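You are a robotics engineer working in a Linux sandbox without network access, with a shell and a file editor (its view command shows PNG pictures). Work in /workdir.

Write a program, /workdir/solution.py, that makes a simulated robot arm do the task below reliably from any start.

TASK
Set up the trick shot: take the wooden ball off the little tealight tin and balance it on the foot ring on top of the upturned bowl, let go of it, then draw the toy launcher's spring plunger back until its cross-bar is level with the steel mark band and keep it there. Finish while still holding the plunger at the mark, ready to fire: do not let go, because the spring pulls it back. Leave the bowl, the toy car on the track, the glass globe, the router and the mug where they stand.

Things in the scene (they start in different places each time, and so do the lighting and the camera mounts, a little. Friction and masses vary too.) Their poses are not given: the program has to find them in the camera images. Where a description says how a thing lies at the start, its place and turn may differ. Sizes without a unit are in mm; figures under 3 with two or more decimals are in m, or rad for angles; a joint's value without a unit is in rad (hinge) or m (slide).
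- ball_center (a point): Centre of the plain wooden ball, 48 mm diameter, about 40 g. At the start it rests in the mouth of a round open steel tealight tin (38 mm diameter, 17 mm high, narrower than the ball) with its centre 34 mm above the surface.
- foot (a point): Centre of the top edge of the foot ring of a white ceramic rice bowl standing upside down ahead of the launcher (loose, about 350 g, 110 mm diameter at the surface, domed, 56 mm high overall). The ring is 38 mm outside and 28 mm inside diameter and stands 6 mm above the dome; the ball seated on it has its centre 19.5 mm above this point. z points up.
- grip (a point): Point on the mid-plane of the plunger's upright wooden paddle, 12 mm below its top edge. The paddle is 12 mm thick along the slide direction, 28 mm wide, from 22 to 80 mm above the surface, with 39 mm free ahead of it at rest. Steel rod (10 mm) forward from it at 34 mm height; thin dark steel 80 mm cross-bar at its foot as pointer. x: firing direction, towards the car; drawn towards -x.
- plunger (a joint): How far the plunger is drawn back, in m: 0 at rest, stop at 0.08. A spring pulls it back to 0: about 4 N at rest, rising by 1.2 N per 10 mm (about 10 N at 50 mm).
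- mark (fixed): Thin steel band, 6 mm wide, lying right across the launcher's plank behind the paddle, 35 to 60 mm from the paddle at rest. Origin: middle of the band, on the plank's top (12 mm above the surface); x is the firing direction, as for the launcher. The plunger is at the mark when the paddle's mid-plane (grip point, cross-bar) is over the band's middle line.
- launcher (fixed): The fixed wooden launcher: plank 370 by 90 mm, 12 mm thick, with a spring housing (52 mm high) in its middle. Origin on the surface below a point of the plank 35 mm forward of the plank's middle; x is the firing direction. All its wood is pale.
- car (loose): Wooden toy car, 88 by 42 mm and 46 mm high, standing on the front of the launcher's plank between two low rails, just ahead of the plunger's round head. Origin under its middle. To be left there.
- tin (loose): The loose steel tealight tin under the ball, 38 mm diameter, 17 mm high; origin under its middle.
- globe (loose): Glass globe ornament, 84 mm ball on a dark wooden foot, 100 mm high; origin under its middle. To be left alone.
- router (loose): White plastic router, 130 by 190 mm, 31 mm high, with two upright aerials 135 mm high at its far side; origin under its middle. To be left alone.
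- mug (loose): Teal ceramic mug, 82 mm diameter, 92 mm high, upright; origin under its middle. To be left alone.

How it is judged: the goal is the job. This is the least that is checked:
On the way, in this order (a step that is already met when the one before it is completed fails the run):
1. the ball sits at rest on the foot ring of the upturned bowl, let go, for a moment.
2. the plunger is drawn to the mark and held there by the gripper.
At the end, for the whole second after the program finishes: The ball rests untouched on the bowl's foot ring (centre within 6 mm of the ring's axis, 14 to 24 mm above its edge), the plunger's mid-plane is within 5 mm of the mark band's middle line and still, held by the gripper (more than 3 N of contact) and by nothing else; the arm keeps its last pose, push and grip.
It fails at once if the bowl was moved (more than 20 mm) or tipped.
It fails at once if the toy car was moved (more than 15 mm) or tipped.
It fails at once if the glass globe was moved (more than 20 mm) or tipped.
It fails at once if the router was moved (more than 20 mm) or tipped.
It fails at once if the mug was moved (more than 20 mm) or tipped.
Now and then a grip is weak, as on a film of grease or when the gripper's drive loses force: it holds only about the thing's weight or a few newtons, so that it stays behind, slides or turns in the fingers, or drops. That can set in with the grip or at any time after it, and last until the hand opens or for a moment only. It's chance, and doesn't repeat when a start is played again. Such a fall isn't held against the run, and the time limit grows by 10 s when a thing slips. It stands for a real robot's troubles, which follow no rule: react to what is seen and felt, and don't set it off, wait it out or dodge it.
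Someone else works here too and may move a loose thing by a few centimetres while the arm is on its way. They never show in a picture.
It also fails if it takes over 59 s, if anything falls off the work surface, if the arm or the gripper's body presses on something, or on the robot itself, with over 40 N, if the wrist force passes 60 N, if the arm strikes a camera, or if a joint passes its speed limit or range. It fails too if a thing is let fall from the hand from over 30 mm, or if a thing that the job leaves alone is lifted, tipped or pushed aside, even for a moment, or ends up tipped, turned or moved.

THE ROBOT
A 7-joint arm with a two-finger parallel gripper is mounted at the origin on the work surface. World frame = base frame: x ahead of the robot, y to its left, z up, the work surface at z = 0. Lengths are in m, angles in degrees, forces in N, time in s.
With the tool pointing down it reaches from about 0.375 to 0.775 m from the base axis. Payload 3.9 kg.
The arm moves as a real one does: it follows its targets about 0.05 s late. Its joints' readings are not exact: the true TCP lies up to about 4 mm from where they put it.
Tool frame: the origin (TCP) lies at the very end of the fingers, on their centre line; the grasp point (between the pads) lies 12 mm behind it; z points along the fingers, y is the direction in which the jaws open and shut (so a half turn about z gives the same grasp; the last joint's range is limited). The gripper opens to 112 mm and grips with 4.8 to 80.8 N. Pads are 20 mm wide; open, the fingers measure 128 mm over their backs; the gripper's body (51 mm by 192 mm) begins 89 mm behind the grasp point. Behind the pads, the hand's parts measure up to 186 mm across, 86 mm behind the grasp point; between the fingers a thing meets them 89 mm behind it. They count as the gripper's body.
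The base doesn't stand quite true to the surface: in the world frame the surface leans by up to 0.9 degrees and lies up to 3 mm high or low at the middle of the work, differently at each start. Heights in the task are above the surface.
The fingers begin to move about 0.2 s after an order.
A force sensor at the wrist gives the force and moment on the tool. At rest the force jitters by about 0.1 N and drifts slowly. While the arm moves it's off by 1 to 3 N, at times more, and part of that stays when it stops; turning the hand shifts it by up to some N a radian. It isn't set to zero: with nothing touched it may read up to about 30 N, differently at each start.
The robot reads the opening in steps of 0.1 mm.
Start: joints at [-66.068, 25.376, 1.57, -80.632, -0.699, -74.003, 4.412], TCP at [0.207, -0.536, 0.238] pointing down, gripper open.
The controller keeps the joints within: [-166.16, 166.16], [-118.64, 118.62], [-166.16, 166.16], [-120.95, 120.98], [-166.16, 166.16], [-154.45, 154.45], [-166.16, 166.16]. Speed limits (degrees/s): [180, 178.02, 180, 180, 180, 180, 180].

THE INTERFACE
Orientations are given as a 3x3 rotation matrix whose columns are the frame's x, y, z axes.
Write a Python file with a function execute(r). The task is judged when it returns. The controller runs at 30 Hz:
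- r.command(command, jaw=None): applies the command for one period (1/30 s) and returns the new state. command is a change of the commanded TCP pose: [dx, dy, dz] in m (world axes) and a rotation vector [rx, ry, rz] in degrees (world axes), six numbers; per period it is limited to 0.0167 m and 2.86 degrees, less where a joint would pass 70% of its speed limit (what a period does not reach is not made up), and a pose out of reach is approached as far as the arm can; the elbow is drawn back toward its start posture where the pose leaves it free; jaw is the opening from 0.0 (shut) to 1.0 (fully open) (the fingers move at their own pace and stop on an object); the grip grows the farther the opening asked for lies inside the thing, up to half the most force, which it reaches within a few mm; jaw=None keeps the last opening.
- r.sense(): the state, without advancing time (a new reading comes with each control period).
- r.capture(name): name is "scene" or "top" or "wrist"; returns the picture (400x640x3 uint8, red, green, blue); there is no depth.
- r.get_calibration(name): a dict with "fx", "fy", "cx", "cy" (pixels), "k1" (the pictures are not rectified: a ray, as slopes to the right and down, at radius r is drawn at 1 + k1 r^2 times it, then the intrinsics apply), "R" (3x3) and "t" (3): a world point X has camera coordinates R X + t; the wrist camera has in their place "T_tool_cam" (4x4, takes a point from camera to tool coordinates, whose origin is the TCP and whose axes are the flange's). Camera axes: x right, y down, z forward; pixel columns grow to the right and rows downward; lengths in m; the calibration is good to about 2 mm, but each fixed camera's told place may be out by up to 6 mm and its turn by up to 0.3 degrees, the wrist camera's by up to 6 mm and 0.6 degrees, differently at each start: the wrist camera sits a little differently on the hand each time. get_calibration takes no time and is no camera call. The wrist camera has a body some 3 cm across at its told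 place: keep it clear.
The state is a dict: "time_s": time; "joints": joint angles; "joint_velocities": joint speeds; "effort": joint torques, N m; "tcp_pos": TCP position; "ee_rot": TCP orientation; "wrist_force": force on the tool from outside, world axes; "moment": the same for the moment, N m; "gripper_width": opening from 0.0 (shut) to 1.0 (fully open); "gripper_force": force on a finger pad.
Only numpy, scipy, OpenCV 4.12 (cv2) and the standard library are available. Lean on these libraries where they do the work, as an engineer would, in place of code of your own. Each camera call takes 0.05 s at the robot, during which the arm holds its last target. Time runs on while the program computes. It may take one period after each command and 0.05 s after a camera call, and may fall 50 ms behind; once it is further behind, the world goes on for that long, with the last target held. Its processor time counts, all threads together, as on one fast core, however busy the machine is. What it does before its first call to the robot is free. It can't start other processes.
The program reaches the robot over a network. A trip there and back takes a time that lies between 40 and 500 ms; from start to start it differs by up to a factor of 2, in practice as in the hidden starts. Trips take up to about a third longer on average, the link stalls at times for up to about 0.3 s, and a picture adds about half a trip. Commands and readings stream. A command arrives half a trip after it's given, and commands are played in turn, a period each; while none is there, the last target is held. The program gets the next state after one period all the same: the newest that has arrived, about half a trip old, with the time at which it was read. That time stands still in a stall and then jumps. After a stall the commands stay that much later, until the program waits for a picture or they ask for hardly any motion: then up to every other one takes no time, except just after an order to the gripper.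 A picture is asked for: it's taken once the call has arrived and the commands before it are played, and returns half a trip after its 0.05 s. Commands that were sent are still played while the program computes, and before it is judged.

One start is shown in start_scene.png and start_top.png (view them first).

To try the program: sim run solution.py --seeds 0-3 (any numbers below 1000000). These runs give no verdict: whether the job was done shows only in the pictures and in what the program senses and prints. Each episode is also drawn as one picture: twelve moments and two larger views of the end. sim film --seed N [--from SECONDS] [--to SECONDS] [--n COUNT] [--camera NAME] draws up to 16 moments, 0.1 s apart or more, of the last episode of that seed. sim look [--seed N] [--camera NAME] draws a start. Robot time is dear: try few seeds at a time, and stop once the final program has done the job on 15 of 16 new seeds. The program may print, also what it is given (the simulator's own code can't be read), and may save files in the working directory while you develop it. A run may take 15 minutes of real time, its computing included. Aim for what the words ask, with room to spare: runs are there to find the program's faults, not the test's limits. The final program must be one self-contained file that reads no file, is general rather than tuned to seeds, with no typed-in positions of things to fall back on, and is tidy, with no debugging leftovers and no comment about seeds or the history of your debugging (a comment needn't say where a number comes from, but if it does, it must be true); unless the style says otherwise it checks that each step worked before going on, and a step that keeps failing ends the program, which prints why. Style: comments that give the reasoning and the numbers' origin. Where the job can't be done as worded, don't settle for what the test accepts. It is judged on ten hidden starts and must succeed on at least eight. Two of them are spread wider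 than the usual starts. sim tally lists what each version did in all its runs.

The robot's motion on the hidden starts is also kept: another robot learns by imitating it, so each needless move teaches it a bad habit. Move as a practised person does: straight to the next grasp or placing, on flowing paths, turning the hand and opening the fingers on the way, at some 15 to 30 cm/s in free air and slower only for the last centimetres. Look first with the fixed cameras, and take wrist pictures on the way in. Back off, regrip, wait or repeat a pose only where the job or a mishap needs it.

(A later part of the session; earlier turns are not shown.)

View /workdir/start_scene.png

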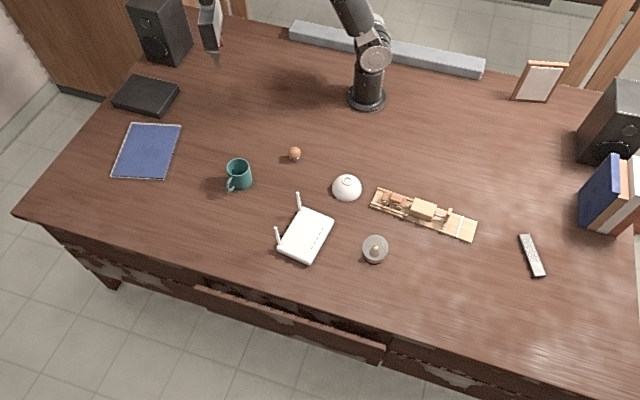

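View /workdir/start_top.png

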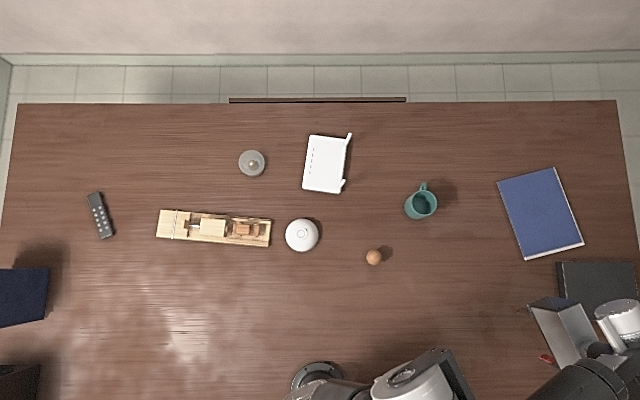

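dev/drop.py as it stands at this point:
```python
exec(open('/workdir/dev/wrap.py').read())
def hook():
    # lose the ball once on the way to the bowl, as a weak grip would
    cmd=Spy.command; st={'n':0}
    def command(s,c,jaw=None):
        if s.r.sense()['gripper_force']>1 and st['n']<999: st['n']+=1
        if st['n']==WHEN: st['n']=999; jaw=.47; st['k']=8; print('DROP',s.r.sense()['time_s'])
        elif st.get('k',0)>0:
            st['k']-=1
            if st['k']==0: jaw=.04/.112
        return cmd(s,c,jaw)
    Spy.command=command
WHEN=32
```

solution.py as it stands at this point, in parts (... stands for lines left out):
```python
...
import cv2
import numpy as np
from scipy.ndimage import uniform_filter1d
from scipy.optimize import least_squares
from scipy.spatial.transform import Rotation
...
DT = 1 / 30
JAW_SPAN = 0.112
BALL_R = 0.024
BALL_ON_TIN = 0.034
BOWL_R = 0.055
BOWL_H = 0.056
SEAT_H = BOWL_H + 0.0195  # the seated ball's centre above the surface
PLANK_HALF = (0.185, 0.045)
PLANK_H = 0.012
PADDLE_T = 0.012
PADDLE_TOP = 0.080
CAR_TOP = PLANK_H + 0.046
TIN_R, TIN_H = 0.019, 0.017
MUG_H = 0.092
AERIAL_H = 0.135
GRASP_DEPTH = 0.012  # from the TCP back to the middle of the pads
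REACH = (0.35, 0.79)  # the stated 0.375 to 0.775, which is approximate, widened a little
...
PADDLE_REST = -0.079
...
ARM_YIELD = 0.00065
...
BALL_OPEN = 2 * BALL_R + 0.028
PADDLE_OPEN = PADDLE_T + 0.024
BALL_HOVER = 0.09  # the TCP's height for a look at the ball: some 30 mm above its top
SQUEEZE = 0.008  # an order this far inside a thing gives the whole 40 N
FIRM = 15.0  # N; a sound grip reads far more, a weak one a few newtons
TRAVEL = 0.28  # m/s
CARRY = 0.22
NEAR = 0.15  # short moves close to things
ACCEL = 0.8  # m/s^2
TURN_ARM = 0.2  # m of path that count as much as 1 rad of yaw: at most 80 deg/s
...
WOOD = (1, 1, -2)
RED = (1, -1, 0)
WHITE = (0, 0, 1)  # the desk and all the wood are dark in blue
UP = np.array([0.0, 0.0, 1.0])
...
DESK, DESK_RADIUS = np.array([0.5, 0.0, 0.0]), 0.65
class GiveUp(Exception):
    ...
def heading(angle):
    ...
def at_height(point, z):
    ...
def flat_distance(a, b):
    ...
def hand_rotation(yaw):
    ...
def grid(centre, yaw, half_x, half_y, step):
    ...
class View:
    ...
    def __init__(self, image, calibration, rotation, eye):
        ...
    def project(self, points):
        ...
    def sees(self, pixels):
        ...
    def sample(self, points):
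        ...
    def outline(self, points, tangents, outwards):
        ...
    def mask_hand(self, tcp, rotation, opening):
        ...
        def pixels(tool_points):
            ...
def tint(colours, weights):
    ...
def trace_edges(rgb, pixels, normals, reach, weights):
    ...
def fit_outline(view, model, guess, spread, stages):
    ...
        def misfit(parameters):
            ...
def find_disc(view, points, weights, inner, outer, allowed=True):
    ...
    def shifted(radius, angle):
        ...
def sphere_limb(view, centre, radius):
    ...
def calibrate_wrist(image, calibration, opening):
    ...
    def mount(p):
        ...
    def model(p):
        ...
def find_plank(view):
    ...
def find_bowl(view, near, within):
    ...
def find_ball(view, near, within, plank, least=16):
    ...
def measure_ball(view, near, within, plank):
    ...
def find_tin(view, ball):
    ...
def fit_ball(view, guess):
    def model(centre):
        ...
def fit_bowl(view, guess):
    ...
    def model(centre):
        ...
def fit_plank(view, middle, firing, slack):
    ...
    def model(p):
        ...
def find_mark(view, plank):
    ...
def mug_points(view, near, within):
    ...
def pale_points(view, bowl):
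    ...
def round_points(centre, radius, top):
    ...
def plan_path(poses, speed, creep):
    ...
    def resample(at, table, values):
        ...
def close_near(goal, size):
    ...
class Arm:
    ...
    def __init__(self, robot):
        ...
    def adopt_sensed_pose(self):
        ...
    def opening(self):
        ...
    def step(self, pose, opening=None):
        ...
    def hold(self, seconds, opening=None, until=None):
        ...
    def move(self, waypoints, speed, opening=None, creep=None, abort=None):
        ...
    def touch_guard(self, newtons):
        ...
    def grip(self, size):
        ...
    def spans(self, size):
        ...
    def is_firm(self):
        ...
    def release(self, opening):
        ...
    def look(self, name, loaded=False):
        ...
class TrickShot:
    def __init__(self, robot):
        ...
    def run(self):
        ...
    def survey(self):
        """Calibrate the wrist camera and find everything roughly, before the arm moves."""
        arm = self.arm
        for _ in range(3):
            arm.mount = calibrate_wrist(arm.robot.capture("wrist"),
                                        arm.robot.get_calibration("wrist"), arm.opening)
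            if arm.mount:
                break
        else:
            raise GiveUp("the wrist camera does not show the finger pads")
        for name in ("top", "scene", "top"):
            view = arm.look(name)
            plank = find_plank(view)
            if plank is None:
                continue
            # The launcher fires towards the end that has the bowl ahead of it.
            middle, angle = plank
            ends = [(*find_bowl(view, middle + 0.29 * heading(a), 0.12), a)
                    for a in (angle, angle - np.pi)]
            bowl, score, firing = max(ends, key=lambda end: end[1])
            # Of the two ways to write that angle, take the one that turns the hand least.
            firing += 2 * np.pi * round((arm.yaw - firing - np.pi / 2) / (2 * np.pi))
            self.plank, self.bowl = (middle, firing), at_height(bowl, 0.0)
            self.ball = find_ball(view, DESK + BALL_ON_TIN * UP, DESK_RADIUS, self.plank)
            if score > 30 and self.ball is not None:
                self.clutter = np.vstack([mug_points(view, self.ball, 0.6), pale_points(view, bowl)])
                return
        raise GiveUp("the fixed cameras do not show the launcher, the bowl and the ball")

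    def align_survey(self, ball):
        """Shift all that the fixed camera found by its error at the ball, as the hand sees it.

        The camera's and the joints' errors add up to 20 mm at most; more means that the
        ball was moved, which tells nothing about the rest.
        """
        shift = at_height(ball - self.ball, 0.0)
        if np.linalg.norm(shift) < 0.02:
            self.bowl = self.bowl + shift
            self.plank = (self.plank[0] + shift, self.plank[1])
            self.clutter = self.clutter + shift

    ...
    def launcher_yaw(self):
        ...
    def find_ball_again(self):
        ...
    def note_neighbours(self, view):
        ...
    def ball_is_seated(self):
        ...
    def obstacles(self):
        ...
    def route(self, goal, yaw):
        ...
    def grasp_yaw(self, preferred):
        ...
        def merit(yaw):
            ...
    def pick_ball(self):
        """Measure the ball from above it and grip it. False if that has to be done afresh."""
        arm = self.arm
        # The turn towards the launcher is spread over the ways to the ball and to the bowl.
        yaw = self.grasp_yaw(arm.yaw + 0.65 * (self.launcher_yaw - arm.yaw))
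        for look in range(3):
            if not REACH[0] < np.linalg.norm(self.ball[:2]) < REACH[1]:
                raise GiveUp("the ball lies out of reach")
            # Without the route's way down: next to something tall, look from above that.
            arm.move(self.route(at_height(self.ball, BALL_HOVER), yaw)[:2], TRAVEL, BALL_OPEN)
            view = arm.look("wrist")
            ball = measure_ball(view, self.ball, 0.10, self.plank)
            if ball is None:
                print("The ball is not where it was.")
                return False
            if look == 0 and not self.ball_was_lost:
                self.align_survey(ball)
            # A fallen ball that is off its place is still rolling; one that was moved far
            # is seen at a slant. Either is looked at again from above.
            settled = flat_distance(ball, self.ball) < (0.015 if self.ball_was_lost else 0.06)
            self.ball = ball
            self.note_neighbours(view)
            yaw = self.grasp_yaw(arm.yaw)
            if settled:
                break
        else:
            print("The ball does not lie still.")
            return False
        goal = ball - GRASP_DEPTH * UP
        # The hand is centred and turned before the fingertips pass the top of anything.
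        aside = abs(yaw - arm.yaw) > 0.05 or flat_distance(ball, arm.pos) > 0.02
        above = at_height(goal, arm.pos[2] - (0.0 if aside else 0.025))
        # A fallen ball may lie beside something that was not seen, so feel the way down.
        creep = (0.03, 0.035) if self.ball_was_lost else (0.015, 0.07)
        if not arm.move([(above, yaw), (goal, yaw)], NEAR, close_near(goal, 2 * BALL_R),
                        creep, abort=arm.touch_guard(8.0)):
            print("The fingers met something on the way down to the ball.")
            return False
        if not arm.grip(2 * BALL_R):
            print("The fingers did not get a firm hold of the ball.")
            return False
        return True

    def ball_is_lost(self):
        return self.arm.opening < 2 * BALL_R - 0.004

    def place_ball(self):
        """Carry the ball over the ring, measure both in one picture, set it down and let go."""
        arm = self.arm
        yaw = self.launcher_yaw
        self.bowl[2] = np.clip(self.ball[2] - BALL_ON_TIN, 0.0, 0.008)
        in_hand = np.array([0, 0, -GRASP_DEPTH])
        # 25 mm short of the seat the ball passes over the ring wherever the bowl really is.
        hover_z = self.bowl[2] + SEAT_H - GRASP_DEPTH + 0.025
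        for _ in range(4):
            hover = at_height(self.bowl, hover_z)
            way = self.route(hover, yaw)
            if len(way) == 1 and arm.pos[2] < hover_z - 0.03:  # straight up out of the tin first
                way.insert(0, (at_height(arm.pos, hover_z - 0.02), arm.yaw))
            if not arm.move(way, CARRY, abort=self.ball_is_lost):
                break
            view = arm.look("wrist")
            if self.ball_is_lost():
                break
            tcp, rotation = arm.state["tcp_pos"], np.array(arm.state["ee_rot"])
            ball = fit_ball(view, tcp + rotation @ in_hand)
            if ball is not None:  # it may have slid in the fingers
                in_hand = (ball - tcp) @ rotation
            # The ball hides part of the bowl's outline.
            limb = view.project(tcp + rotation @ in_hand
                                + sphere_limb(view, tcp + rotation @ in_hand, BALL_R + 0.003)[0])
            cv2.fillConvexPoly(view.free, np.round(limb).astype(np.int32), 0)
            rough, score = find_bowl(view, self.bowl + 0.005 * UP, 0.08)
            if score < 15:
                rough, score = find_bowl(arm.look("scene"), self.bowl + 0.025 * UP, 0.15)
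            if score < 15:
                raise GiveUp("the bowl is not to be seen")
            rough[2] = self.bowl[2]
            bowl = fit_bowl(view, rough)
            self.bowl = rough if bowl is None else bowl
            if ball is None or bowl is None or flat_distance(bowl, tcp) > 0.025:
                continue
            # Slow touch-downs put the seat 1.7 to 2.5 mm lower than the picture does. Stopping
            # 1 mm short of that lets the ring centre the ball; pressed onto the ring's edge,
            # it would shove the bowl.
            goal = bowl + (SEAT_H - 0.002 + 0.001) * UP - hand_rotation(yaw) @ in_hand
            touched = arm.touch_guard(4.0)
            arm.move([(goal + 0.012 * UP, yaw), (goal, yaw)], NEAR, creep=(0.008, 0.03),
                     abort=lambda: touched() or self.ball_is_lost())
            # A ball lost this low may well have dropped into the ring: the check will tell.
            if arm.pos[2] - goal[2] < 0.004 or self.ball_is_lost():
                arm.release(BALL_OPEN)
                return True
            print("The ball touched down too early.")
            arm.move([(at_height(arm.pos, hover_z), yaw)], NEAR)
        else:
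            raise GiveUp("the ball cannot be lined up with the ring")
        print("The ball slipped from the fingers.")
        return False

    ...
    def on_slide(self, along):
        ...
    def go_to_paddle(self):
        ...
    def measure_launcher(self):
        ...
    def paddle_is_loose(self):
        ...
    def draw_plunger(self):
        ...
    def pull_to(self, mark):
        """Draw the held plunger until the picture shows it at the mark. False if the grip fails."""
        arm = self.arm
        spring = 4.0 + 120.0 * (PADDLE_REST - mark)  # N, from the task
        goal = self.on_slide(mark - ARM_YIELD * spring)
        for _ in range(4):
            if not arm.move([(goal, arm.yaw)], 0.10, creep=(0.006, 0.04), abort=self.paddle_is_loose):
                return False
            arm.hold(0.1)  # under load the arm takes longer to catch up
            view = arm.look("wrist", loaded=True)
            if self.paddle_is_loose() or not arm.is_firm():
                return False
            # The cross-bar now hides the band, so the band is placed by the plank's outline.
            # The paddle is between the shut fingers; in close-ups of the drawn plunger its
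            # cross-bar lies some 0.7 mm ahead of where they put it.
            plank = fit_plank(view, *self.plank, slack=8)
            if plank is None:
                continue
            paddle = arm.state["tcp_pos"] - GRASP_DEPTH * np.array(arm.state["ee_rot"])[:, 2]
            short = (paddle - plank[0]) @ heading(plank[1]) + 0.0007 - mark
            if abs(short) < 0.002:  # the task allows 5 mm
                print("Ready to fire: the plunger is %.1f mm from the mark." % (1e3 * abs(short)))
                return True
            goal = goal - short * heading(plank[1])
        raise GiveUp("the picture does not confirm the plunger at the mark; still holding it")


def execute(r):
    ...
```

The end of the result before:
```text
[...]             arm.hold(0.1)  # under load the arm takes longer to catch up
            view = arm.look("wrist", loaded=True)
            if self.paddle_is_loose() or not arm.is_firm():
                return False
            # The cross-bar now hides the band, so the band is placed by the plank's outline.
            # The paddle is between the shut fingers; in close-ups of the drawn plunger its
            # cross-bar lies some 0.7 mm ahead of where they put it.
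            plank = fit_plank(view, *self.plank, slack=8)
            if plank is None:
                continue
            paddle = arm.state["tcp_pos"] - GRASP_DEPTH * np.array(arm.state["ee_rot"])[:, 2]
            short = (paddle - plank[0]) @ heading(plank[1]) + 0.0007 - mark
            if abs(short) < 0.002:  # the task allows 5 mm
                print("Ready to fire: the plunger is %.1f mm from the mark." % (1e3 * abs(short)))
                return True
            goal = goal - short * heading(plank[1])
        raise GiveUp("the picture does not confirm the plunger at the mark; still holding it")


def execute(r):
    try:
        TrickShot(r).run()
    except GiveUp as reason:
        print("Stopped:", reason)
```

```bash
cd /workdir; python3 - <<'E'
s=open('solution.py').read()
def rep(a,b):
    global s
    assert s.count(a)==1,(s.count(a),a); s=s.replace(a,b)
rep('''        goal = ball - GRASP_DEPTH * UP
''','''        # 2 mm deeper than the pads' middle, which leaves a sliding ball more pad below it.
        goal = ball - (GRASP_DEPTH + 0.002) * UP
''')
rep('''add up to 20 mm at most; more means''','''add up to some 20 mm; clearly more means''')
rep("np.linalg.norm(shift) < 0.02:","np.linalg.norm(shift) < 0.024:")
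rep('''        for _ in range(4):
            hover = at_height(self.bowl, hover_z)''','''        for look in range(4):
            hover = at_height(self.bowl, hover_z)''')
i=s.index('            tcp, rotation = arm.state["tcp_pos"], np.array(arm.state["ee_rot"])\n            ball = fit_ball'); j=s.index('            # Slow touch-downs')
s=s[:i]+'''            tcp, rotation = arm.state["tcp_pos"], np.array(arm.state["ee_rot"])
            held = tcp + rotation @ in_hand
            ball = fit_ball(view, held)  # it may have slid in the fingers, but not off the pads
            measured = ball is not None and np.linalg.norm(ball - held) < 0.015
            if measured:
                held, in_hand = ball, (ball - tcp) @ rotation
            # A ball too dark to measure twice running is taken to be where it was gripped.
            if not (self.measure_bowl(view, held) and (measured or look > 0)):
                continue
'''+s[j:]
rep("goal = bowl + (SEAT_H","goal = self.bowl + (SEAT_H")
rep('''    def place_ball(self):''','''    def measure_bowl(self, view, held_ball):
        """Update the bowl's place. False if it is only roughly known, or far off to one side."""
        limb = view.project(held_ball + sphere_limb(view, held_ball, BALL_R + 0.003)[0])
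        cv2.fillConvexPoly(view.free, np.round(limb).astype(np.int32), 0)
        rough, score = find_bowl(view, self.bowl + 0.005 * UP, 0.08)
        if score < 15:  # it scores 50 or more where it shows
            rough, score = find_bowl(self.arm.look("scene"), self.bowl + 0.025 * UP, 0.15)
        if score < 15:
            raise GiveUp("the bowl is not to be seen")
        rough = at_height(rough, self.bowl[2])
        exact = fit_bowl(view, rough)
        self.bowl = rough if exact is None else exact
        return exact is not None and flat_distance(exact, held_ball) < 0.025

    def place_ball(self):''')
rep("# Of the two ways to write that angle, take the one that turns the hand least.","# Written, to whole turns, so that the hand takes the short way round to it.")
open('solution.py','w').write(s)
E
python3 -m pyflakes solution.py 2>&1 | head; awk 'length>104' solution.py; sim run solution.py --seeds 100-107
```

```text
seed 100: ran (14.72 s, 0.19 s of it while the program computed)
  peaks (forces smoothed over 0.04 s; joint_speed as a share of its limit): {'wrist_N': 11.09, 'joint_speed': 0.19}
  printed:
    Ready to fire: the plunger is 0.5 mm from the mark.
seed 101: ran (15.47 s, 0.19 s of it while the program computed)
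  peaks (forces smoothed over 0.04 s; joint_speed as a share of its limit): {'wrist_N': 11.4, 'joint_speed': 0.17}
  printed:
    Ready to fire: the plunger is 1.5 mm from the mark.
seed 102: ran (14.15 s, 0.2 s of it while the program computed)
  peaks (forces smoothed over 0.04 s; joint_speed as a share of its limit): {'wrist_N': 9.76, 'joint_speed': 0.18}
  printed:
    Ready to fire: the plunger is 0.1 mm from the mark.
seed 103: ran (13.93 s, 0.19 s of it while the program computed)
  peaks (forces smoothed over 0.04 s; joint_speed as a share of its limit): {'wrist_N': 8.6, 'joint_speed': 0.16}
  printed:
    Ready to fire: the plunger is 1.1 mm from the mark.
seed 104: ran (13.24 s, 0.23 s of it while the program computed)
  peaks (forces smoothed over 0.04 s; joint_speed as a share of its limit): {'wrist_N': 12.02, 'joint_speed': 0.17}
  printed:
    Ready to fire: the plunger is 0.9 mm from the mark.
seed 105: ran (14.77 s, 0.24 s of it while the program computed)
  peaks (forces smoothed over 0.04 s; joint_speed as a share of its limit): {'wrist_N': 12.56, 'joint_speed': 0.17}
  printed:
    Ready to fire: the plunger is 0.7 mm from the mark.
seed 106: ran (14.91 s, 0.23 s of it while the program computed)
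  peaks (forces smoothed over 0.04 s; joint_speed as a share of its limit): {'wrist_N': 9.77, 'joint_speed': 0.18}
  printed:
    Ready to fire: the plunger is 1.7 mm from the mark.
seed 107: ran (13.75 s, 0.24 s of it while the program computed)
  peaks (forces smoothed over 0.04 s; joint_speed as a share of its limit): {'wrist_N': 10.64, 'joint_speed': 0.19}
  printed:
    Ready to fire: the plunger is 1.2 mm from the mark.
seed 100 drawn, picture: /workdir/pics/film_24_100.png
seed 101 drawn, picture: /workdir/pics/film_24_101.png
seed 102 drawn, picture: /workdir/pics/film_24_102.png
seed 103 drawn, picture: /workdir/pics/film_24_103.png
seed 104 drawn, picture: /workdir/pics/film_24_104.png
seed 105 drawn, picture: /workdir/pics/film_24_105.png
seed 106 drawn, picture: /workdir/pics/film_24_106.png
seed 107 drawn, picture: /workdir/pics/film_24_107.png
8 run
```

```bash
cd /workdir; cat > dev/ends.py <<'E'
import sys,cv2,numpy as np
T=[]
for f in sys.argv[1:]:
    a=cv2.imread(f); w=cv2.resize(a[835:975,240:380],(280,280),interpolation=cv2.INTER_CUBIC); t=a[790:1070,740:1120]
    s0=a[40:200,40:260]; s1=a[490:650,940:1160]; d=np.clip(cv2.absdiff(s0,s1).astype(int)*3,0,255).astype(np.uint8)
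    r=np.hstack([w,t,cv2.resize(d,(330,280))]); cv2.putText(r,f[-7:-4],(5,20),0,.7,(0,255,255),2); T.append(r)
cv2.imwrite('dev/m.png',np.vstack([np.hstack(T[i:i+2]) for i in range(0,len(T),2)]))
E
python3 dev/ends.py pics/film_24_10?.png
```

View /workdir/dev/m.png

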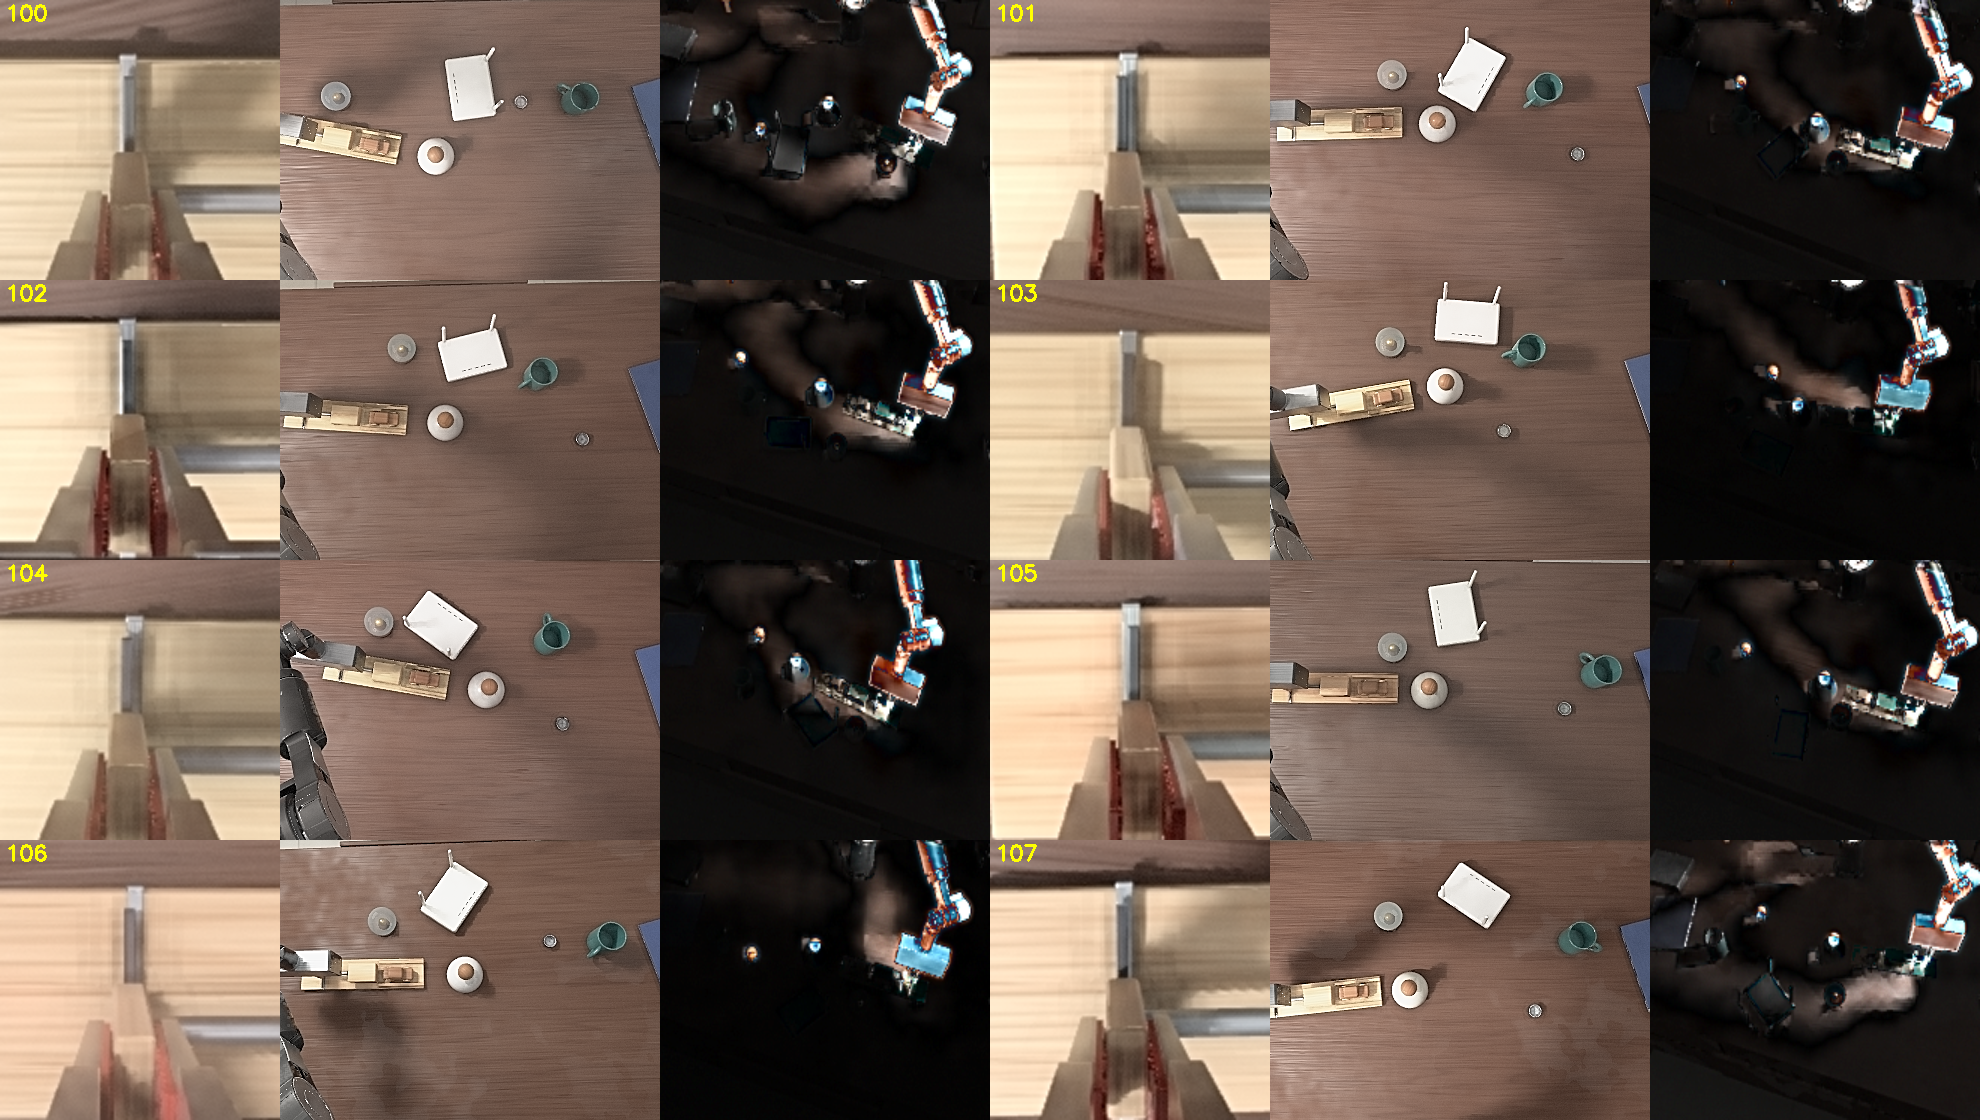

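```bash
cd /workdir; cat > dev/moved.py <<'E'
exec(open('/workdir/dev/wrap.py').read())
def hook():
    sv=TrickShot.survey
    def survey(s):
        sv(s); a=np.random.default_rng(int(s.ball[0]*1e4)).uniform(0,6.28,2); print('shift',np.degrees(a))
        s.ball=s.ball+.04*heading(a[0]); s.bowl=s.bowl+.045*heading(a[1])
    TrickShot.survey=survey
E
sim run dev/moved.py --seeds 44,47 | grep -v drawn; sim run dev/drop.py --seeds 8 | grep -v drawn
```

```text
seed 44: ran (17.4 s, 0.27 s of it while the program computed)
  peaks (forces smoothed over 0.04 s; joint_speed as a share of its limit): {'wrist_N': 12.53, 'joint_speed': 0.22}
  printed:
      0.38 find_disc [[298.8, 604.4, 12.0], 6472.7001953125]
      0.38 find_disc [[505.2, -45.4, 12.0], 82990.203125]
      0.42 find_disc [[612.0, -304.0, 34.0], 46711.8984375]
    shift [110.8 219.9]
      2.89 find_disc [[597.8, -302.6, 34.0], 34500.0]
      2.89 fit_ball [602.9, -309.6, 37.0]
      9.09 fit_ball [468.5, -77.4, 104.9]
      9.09 find_disc [[488.7, -50.3, 8.0], 95358.3984375]
      9.13 fit_bowl [495.4, -53.4, -5.2]
      9.85 fit_ball [493.5, -54.2, 101.8]
      9.85 find_disc [[489.4, -47.4, -0.2], 105519.5]
      9.85 fit_bowl [496.1, -54.7, -3.4]
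      13.37 find_disc [[508.1, -45.7, 6.6], 88512.703125]
      13.37 find_disc [[504.1, -45.7, 72.1], 51812.5]
      13.62 fit_plank [[429.3, 243.1, 2.0], -1362.6]
      13.62 find_mark -136.5
      16.07 fit_plank [[430.1, 243.8, 2.0], -1361.8]
    Ready to fire: the plunger is 0.0 mm from the mark.
    end 16.075 [400.4 377.7  45.1] 11.806458519179303 40.10659217834473
    log 2312
seed 47: ran (15.99 s, 0.29 s of it while the program computed)
  peaks (forces smoothed over 0.04 s; joint_speed as a share of its limit): {'wrist_N': 10.23, 'joint_speed': 0.26}
  printed:
      0.38 find_disc [[496.4, 596.6, 12.0], 2953.10009765625]
      0.38 find_disc [[512.6, 22.4, 12.0], 83451.203125]
      0.42 find_disc [[568.0, -392.0, 34.0], 52750.0]
    shift [337.7 197.6]
      2.70 find_disc [[557.0, -391.2, 34.0], 51228.5]
      2.70 fit_ball [562.8, -399.6, 31.7]
      7.96 fit_ball [469.5, 6.8, 103.0]
      7.96 find_disc [[499.7, 11.8, 5.0], 76723.6015625]
      8.02 fit_bowl [505.9, 6.6, -5.1]
      8.72 fit_ball [506.4, 5.7, 102.0]
      8.72 find_disc [[496.9, 15.6, -0.1], 74910.6015625]
      8.78 fit_bowl [505.9, 7.6, -3.7]
      12.25 find_disc [[511.9, 22.6, 6.3], 91039.1015625]
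      12.25 find_disc [[511.9, 18.6, 71.8], 63133.80078125]
      12.38 fit_plank [[554.0, 294.0, 4.4], -1738.1]
      12.38 find_mark -116.2
      14.67 fit_plank [[554.7, 294.9, 4.4], -1737.3]
    Ready to fire: the plunger is 0.8 mm from the mark.
    end 14.6667 [573.5 409.4  47.9] 11.806458519179303 40.28788447380066
    log 6046
2 run
seed 8: ran (13.9 s, 0.17 s of it while the program computed)
  peaks (forces smoothed over 0.04 s; joint_speed as a share of its limit): {'wrist_N': 10.86, 'joint_speed': 0.18}
  printed:
      0.41 find_disc [[359.7, 629.4, 12.0], 6597.7001953125]
      0.41 find_disc [[507.3, 7.6, 12.0], 101632.796875]
      0.41 find_disc [[500.0, -176.0, 34.0], 39807.6015625]
      3.19 find_disc [[496.0, -172.0, 34.0], 30609.400390625]
      3.19 fit_ball [498.6, -182.0, 34.4]
    DROP 5.5333
    The ball slipped from the fingers.
      7.46 find_disc [[489.9, 9.6, 24.0], 21441.400390625]
      7.46 fit_ball [506.9, -1.6, 71.0]
      7.95 find_disc [[489.9, 9.6, 24.0], 24219.69921875]
      7.95 fit_ball [507.6, -1.5, 71.0]
      7.95 find_disc [[645.6, -43.5, 8.5], 18581.099609375]
      9.98 find_disc [[508.9, 4.6, 10.4], 89103.5]
      9.98 find_disc [[508.9, 0.6, 75.9], 34214.80078125]
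      10.14 fit_plank [[478.2, 272.6, 8.2], -1441.1]
      10.14 find_mark -118.5
      12.55 fit_plank [[478.7, 272.8, 7.5], -1440.2]
    Ready to fire: the plunger is 0.2 mm from the mark.
    end 12.55 [462.7 391.1  52.1] 11.806458519179303 40.42484164237976
    log 9830
1 run
```

```bash
cd /workdir; sim run solution.py --seeds 108-115 | tee dev/out.txt | grep -v drawn; python3 dev/ends.py $(grep -o '/workdir/pics/film.*png' dev/out.txt); sim tally
```

View /workdir/dev/m.png

```text
seed 108: ran (13.79 s, 0.23 s of it while the program computed)
  peaks (forces smoothed over 0.04 s; joint_speed as a share of its limit): {'wrist_N': 12.9, 'joint_speed': 0.2}
  printed:
    Ready to fire: the plunger is 0.7 mm from the mark.
seed 109: ran (14.67 s, 0.17 s of it while the program computed)
  peaks (forces smoothed over 0.04 s; joint_speed as a share of its limit): {'wrist_N': 11.19, 'joint_speed': 0.2}
  printed:
    Ready to fire: the plunger is 1.2 mm from the mark.
seed 110: ran (14.43 s, 0.28 s of it while the program computed)
  peaks (forces smoothed over 0.04 s; joint_speed as a share of its limit): {'wrist_N': 13.05, 'joint_speed': 0.2}
  printed:
    Ready to fire: the plunger is 0.9 mm from the mark.
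seed 111: ran (13.49 s, 0.25 s of it while the program computed)
  peaks (forces smoothed over 0.04 s; joint_speed as a share of its limit): {'wrist_N': 8.96, 'joint_speed': 0.22}
  printed:
    Ready to fire: the plunger is 1.8 mm from the mark.
seed 112: ran (13.2 s, 0.16 s of it while the program computed)
  peaks (forces smoothed over 0.04 s; joint_speed as a share of its limit): {'wrist_N': 13.44, 'joint_speed': 0.19}
  printed:
    Ready to fire: the plunger is 0.2 mm from the mark.
seed 113: ran (13.03 s, 0.23 s of it while the program computed)
  peaks (forces smoothed over 0.04 s; joint_speed as a share of its limit): {'wrist_N': 10.8, 'joint_speed': 0.18}
  printed:
    Ready to fire: the plunger is 1.1 mm from the mark.
seed 114: ran (12.53 s, 0.24 s of it while the program computed)
  peaks (forces smoothed over 0.04 s; joint_speed as a share of its limit): {'wrist_N': 10.46, 'joint_speed': 0.22}
  printed:
    Ready to fire: the plunger is 1.4 mm from the mark.
seed 115: ran (15.06 s, 0.33 s of it while the program computed)
  peaks (forces smoothed over 0.04 s; joint_speed as a share of its limit): {'wrist_N': 11.83, 'joint_speed': 0.19}
  printed:
    Ready to fire: the plunger is 0.4 mm from the mark.
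8 run
version 1, dev/probe.py: 2 runs, on seeds 0-1; peak wrist force 0 N, highest fall 0 mm, largest shift of a thing to be left alone 0 mm
version 2, dev/fly.py: 3 runs, on seeds 0,3,10; peak wrist force 3 N, highest fall 0 mm, largest shift of a thing to be left alone 0 mm
version 3, dev/wrap.py: 2 runs, on seeds 0-1; peak wrist force 13 N, highest fall 1 mm, largest shift of a thing to be left alone 1 mm
version 4, dev/touch.py: 4 runs, on seeds 2-5; peak wrist force 21 N, highest fall 0 mm, largest shift of a thing to be left alone 0 mm
version 5, dev/drop.py: 2 runs, on seeds 6-7; peak wrist force 17 N, highest fall 37 mm, largest shift of a thing to be left alone 0 mm
version 6, dev/drop.py: 4 runs, on seeds 8-10; peak wrist force 17 N, highest fall 62 mm, largest shift of a thing to be left alone 0 mm
version 7, solution.py as it stands: 16 runs, on seeds 100-115; peak wrist force 13 N, highest fall 1 mm, largest shift of a thing to be left alone 2 mm
version 8, dev/moved.py: 2 runs, on seeds 44,47; peak wrist force 12 N, highest fall 0 mm, largest shift of a thing to be left alone 1 mm
```

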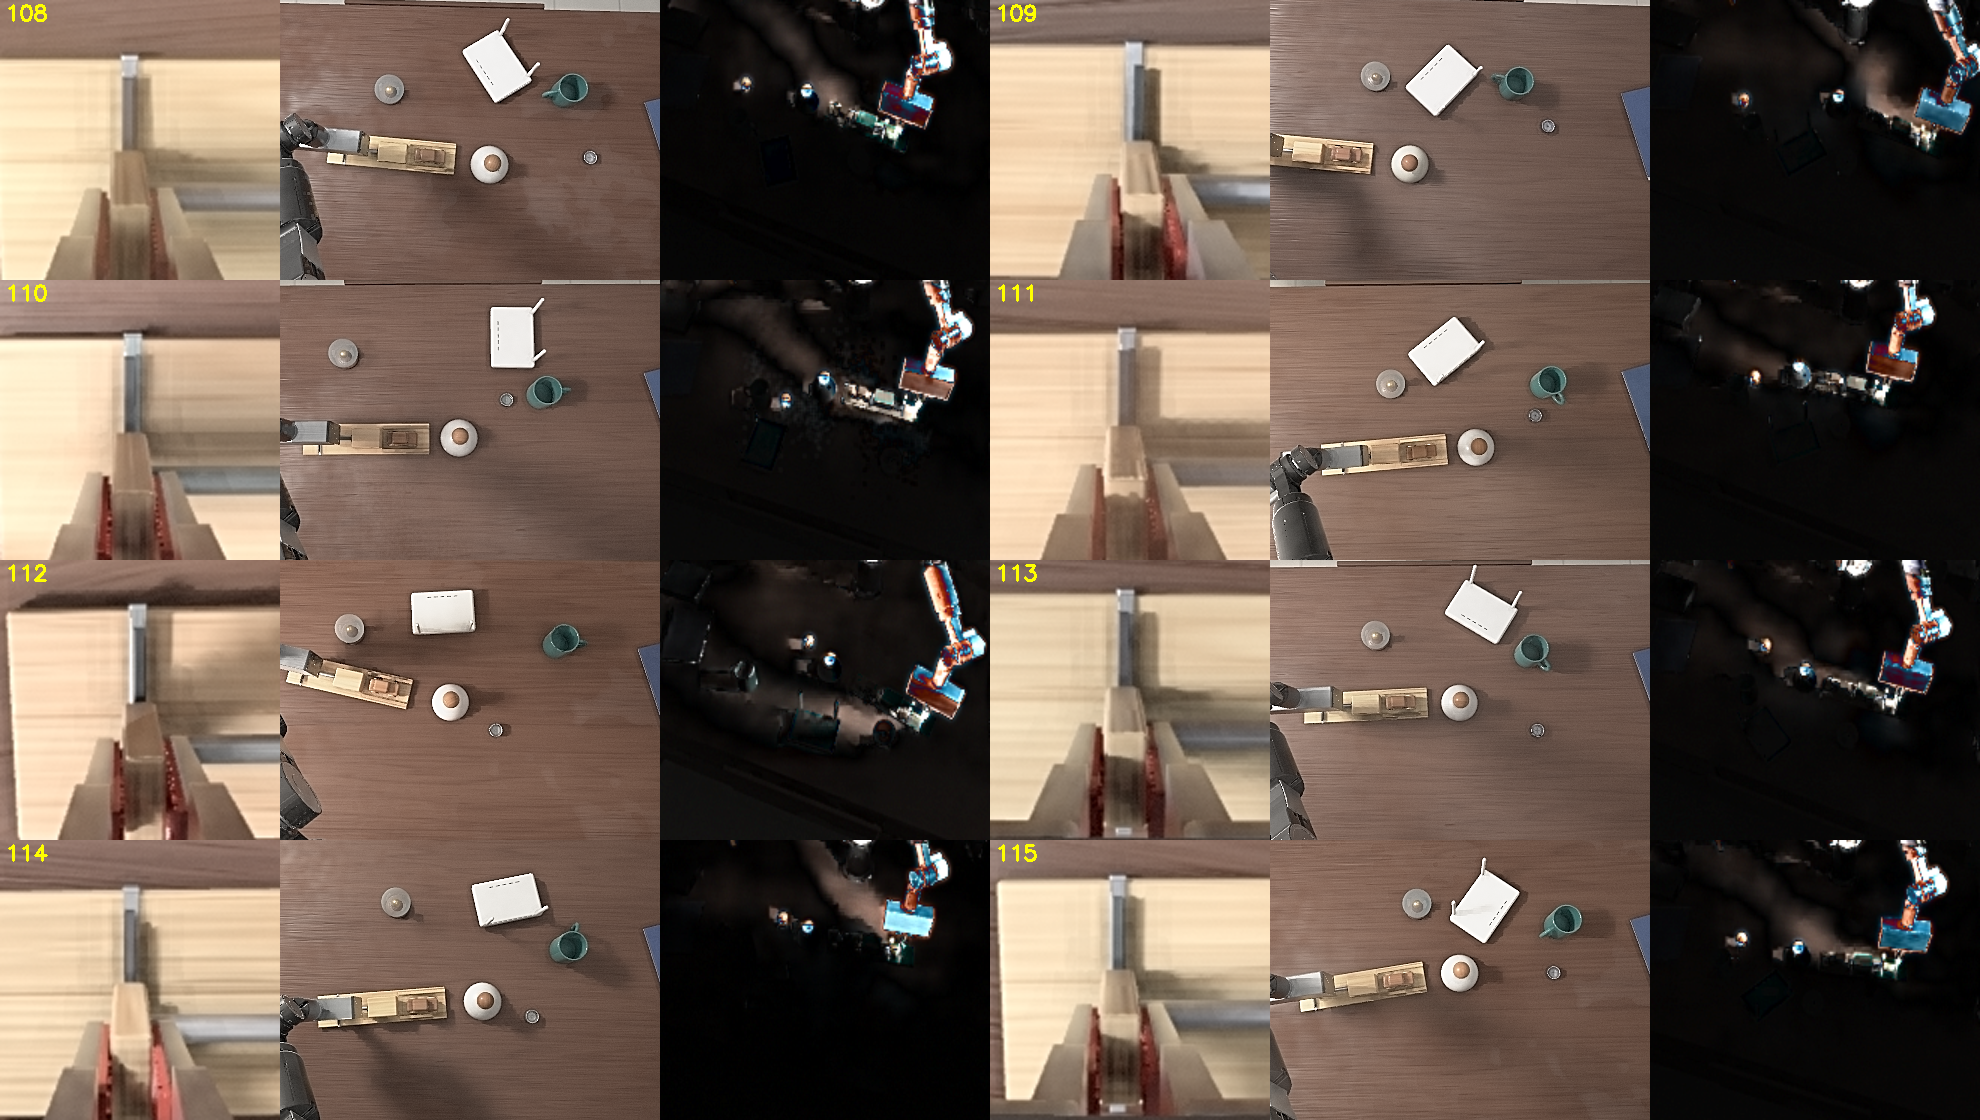

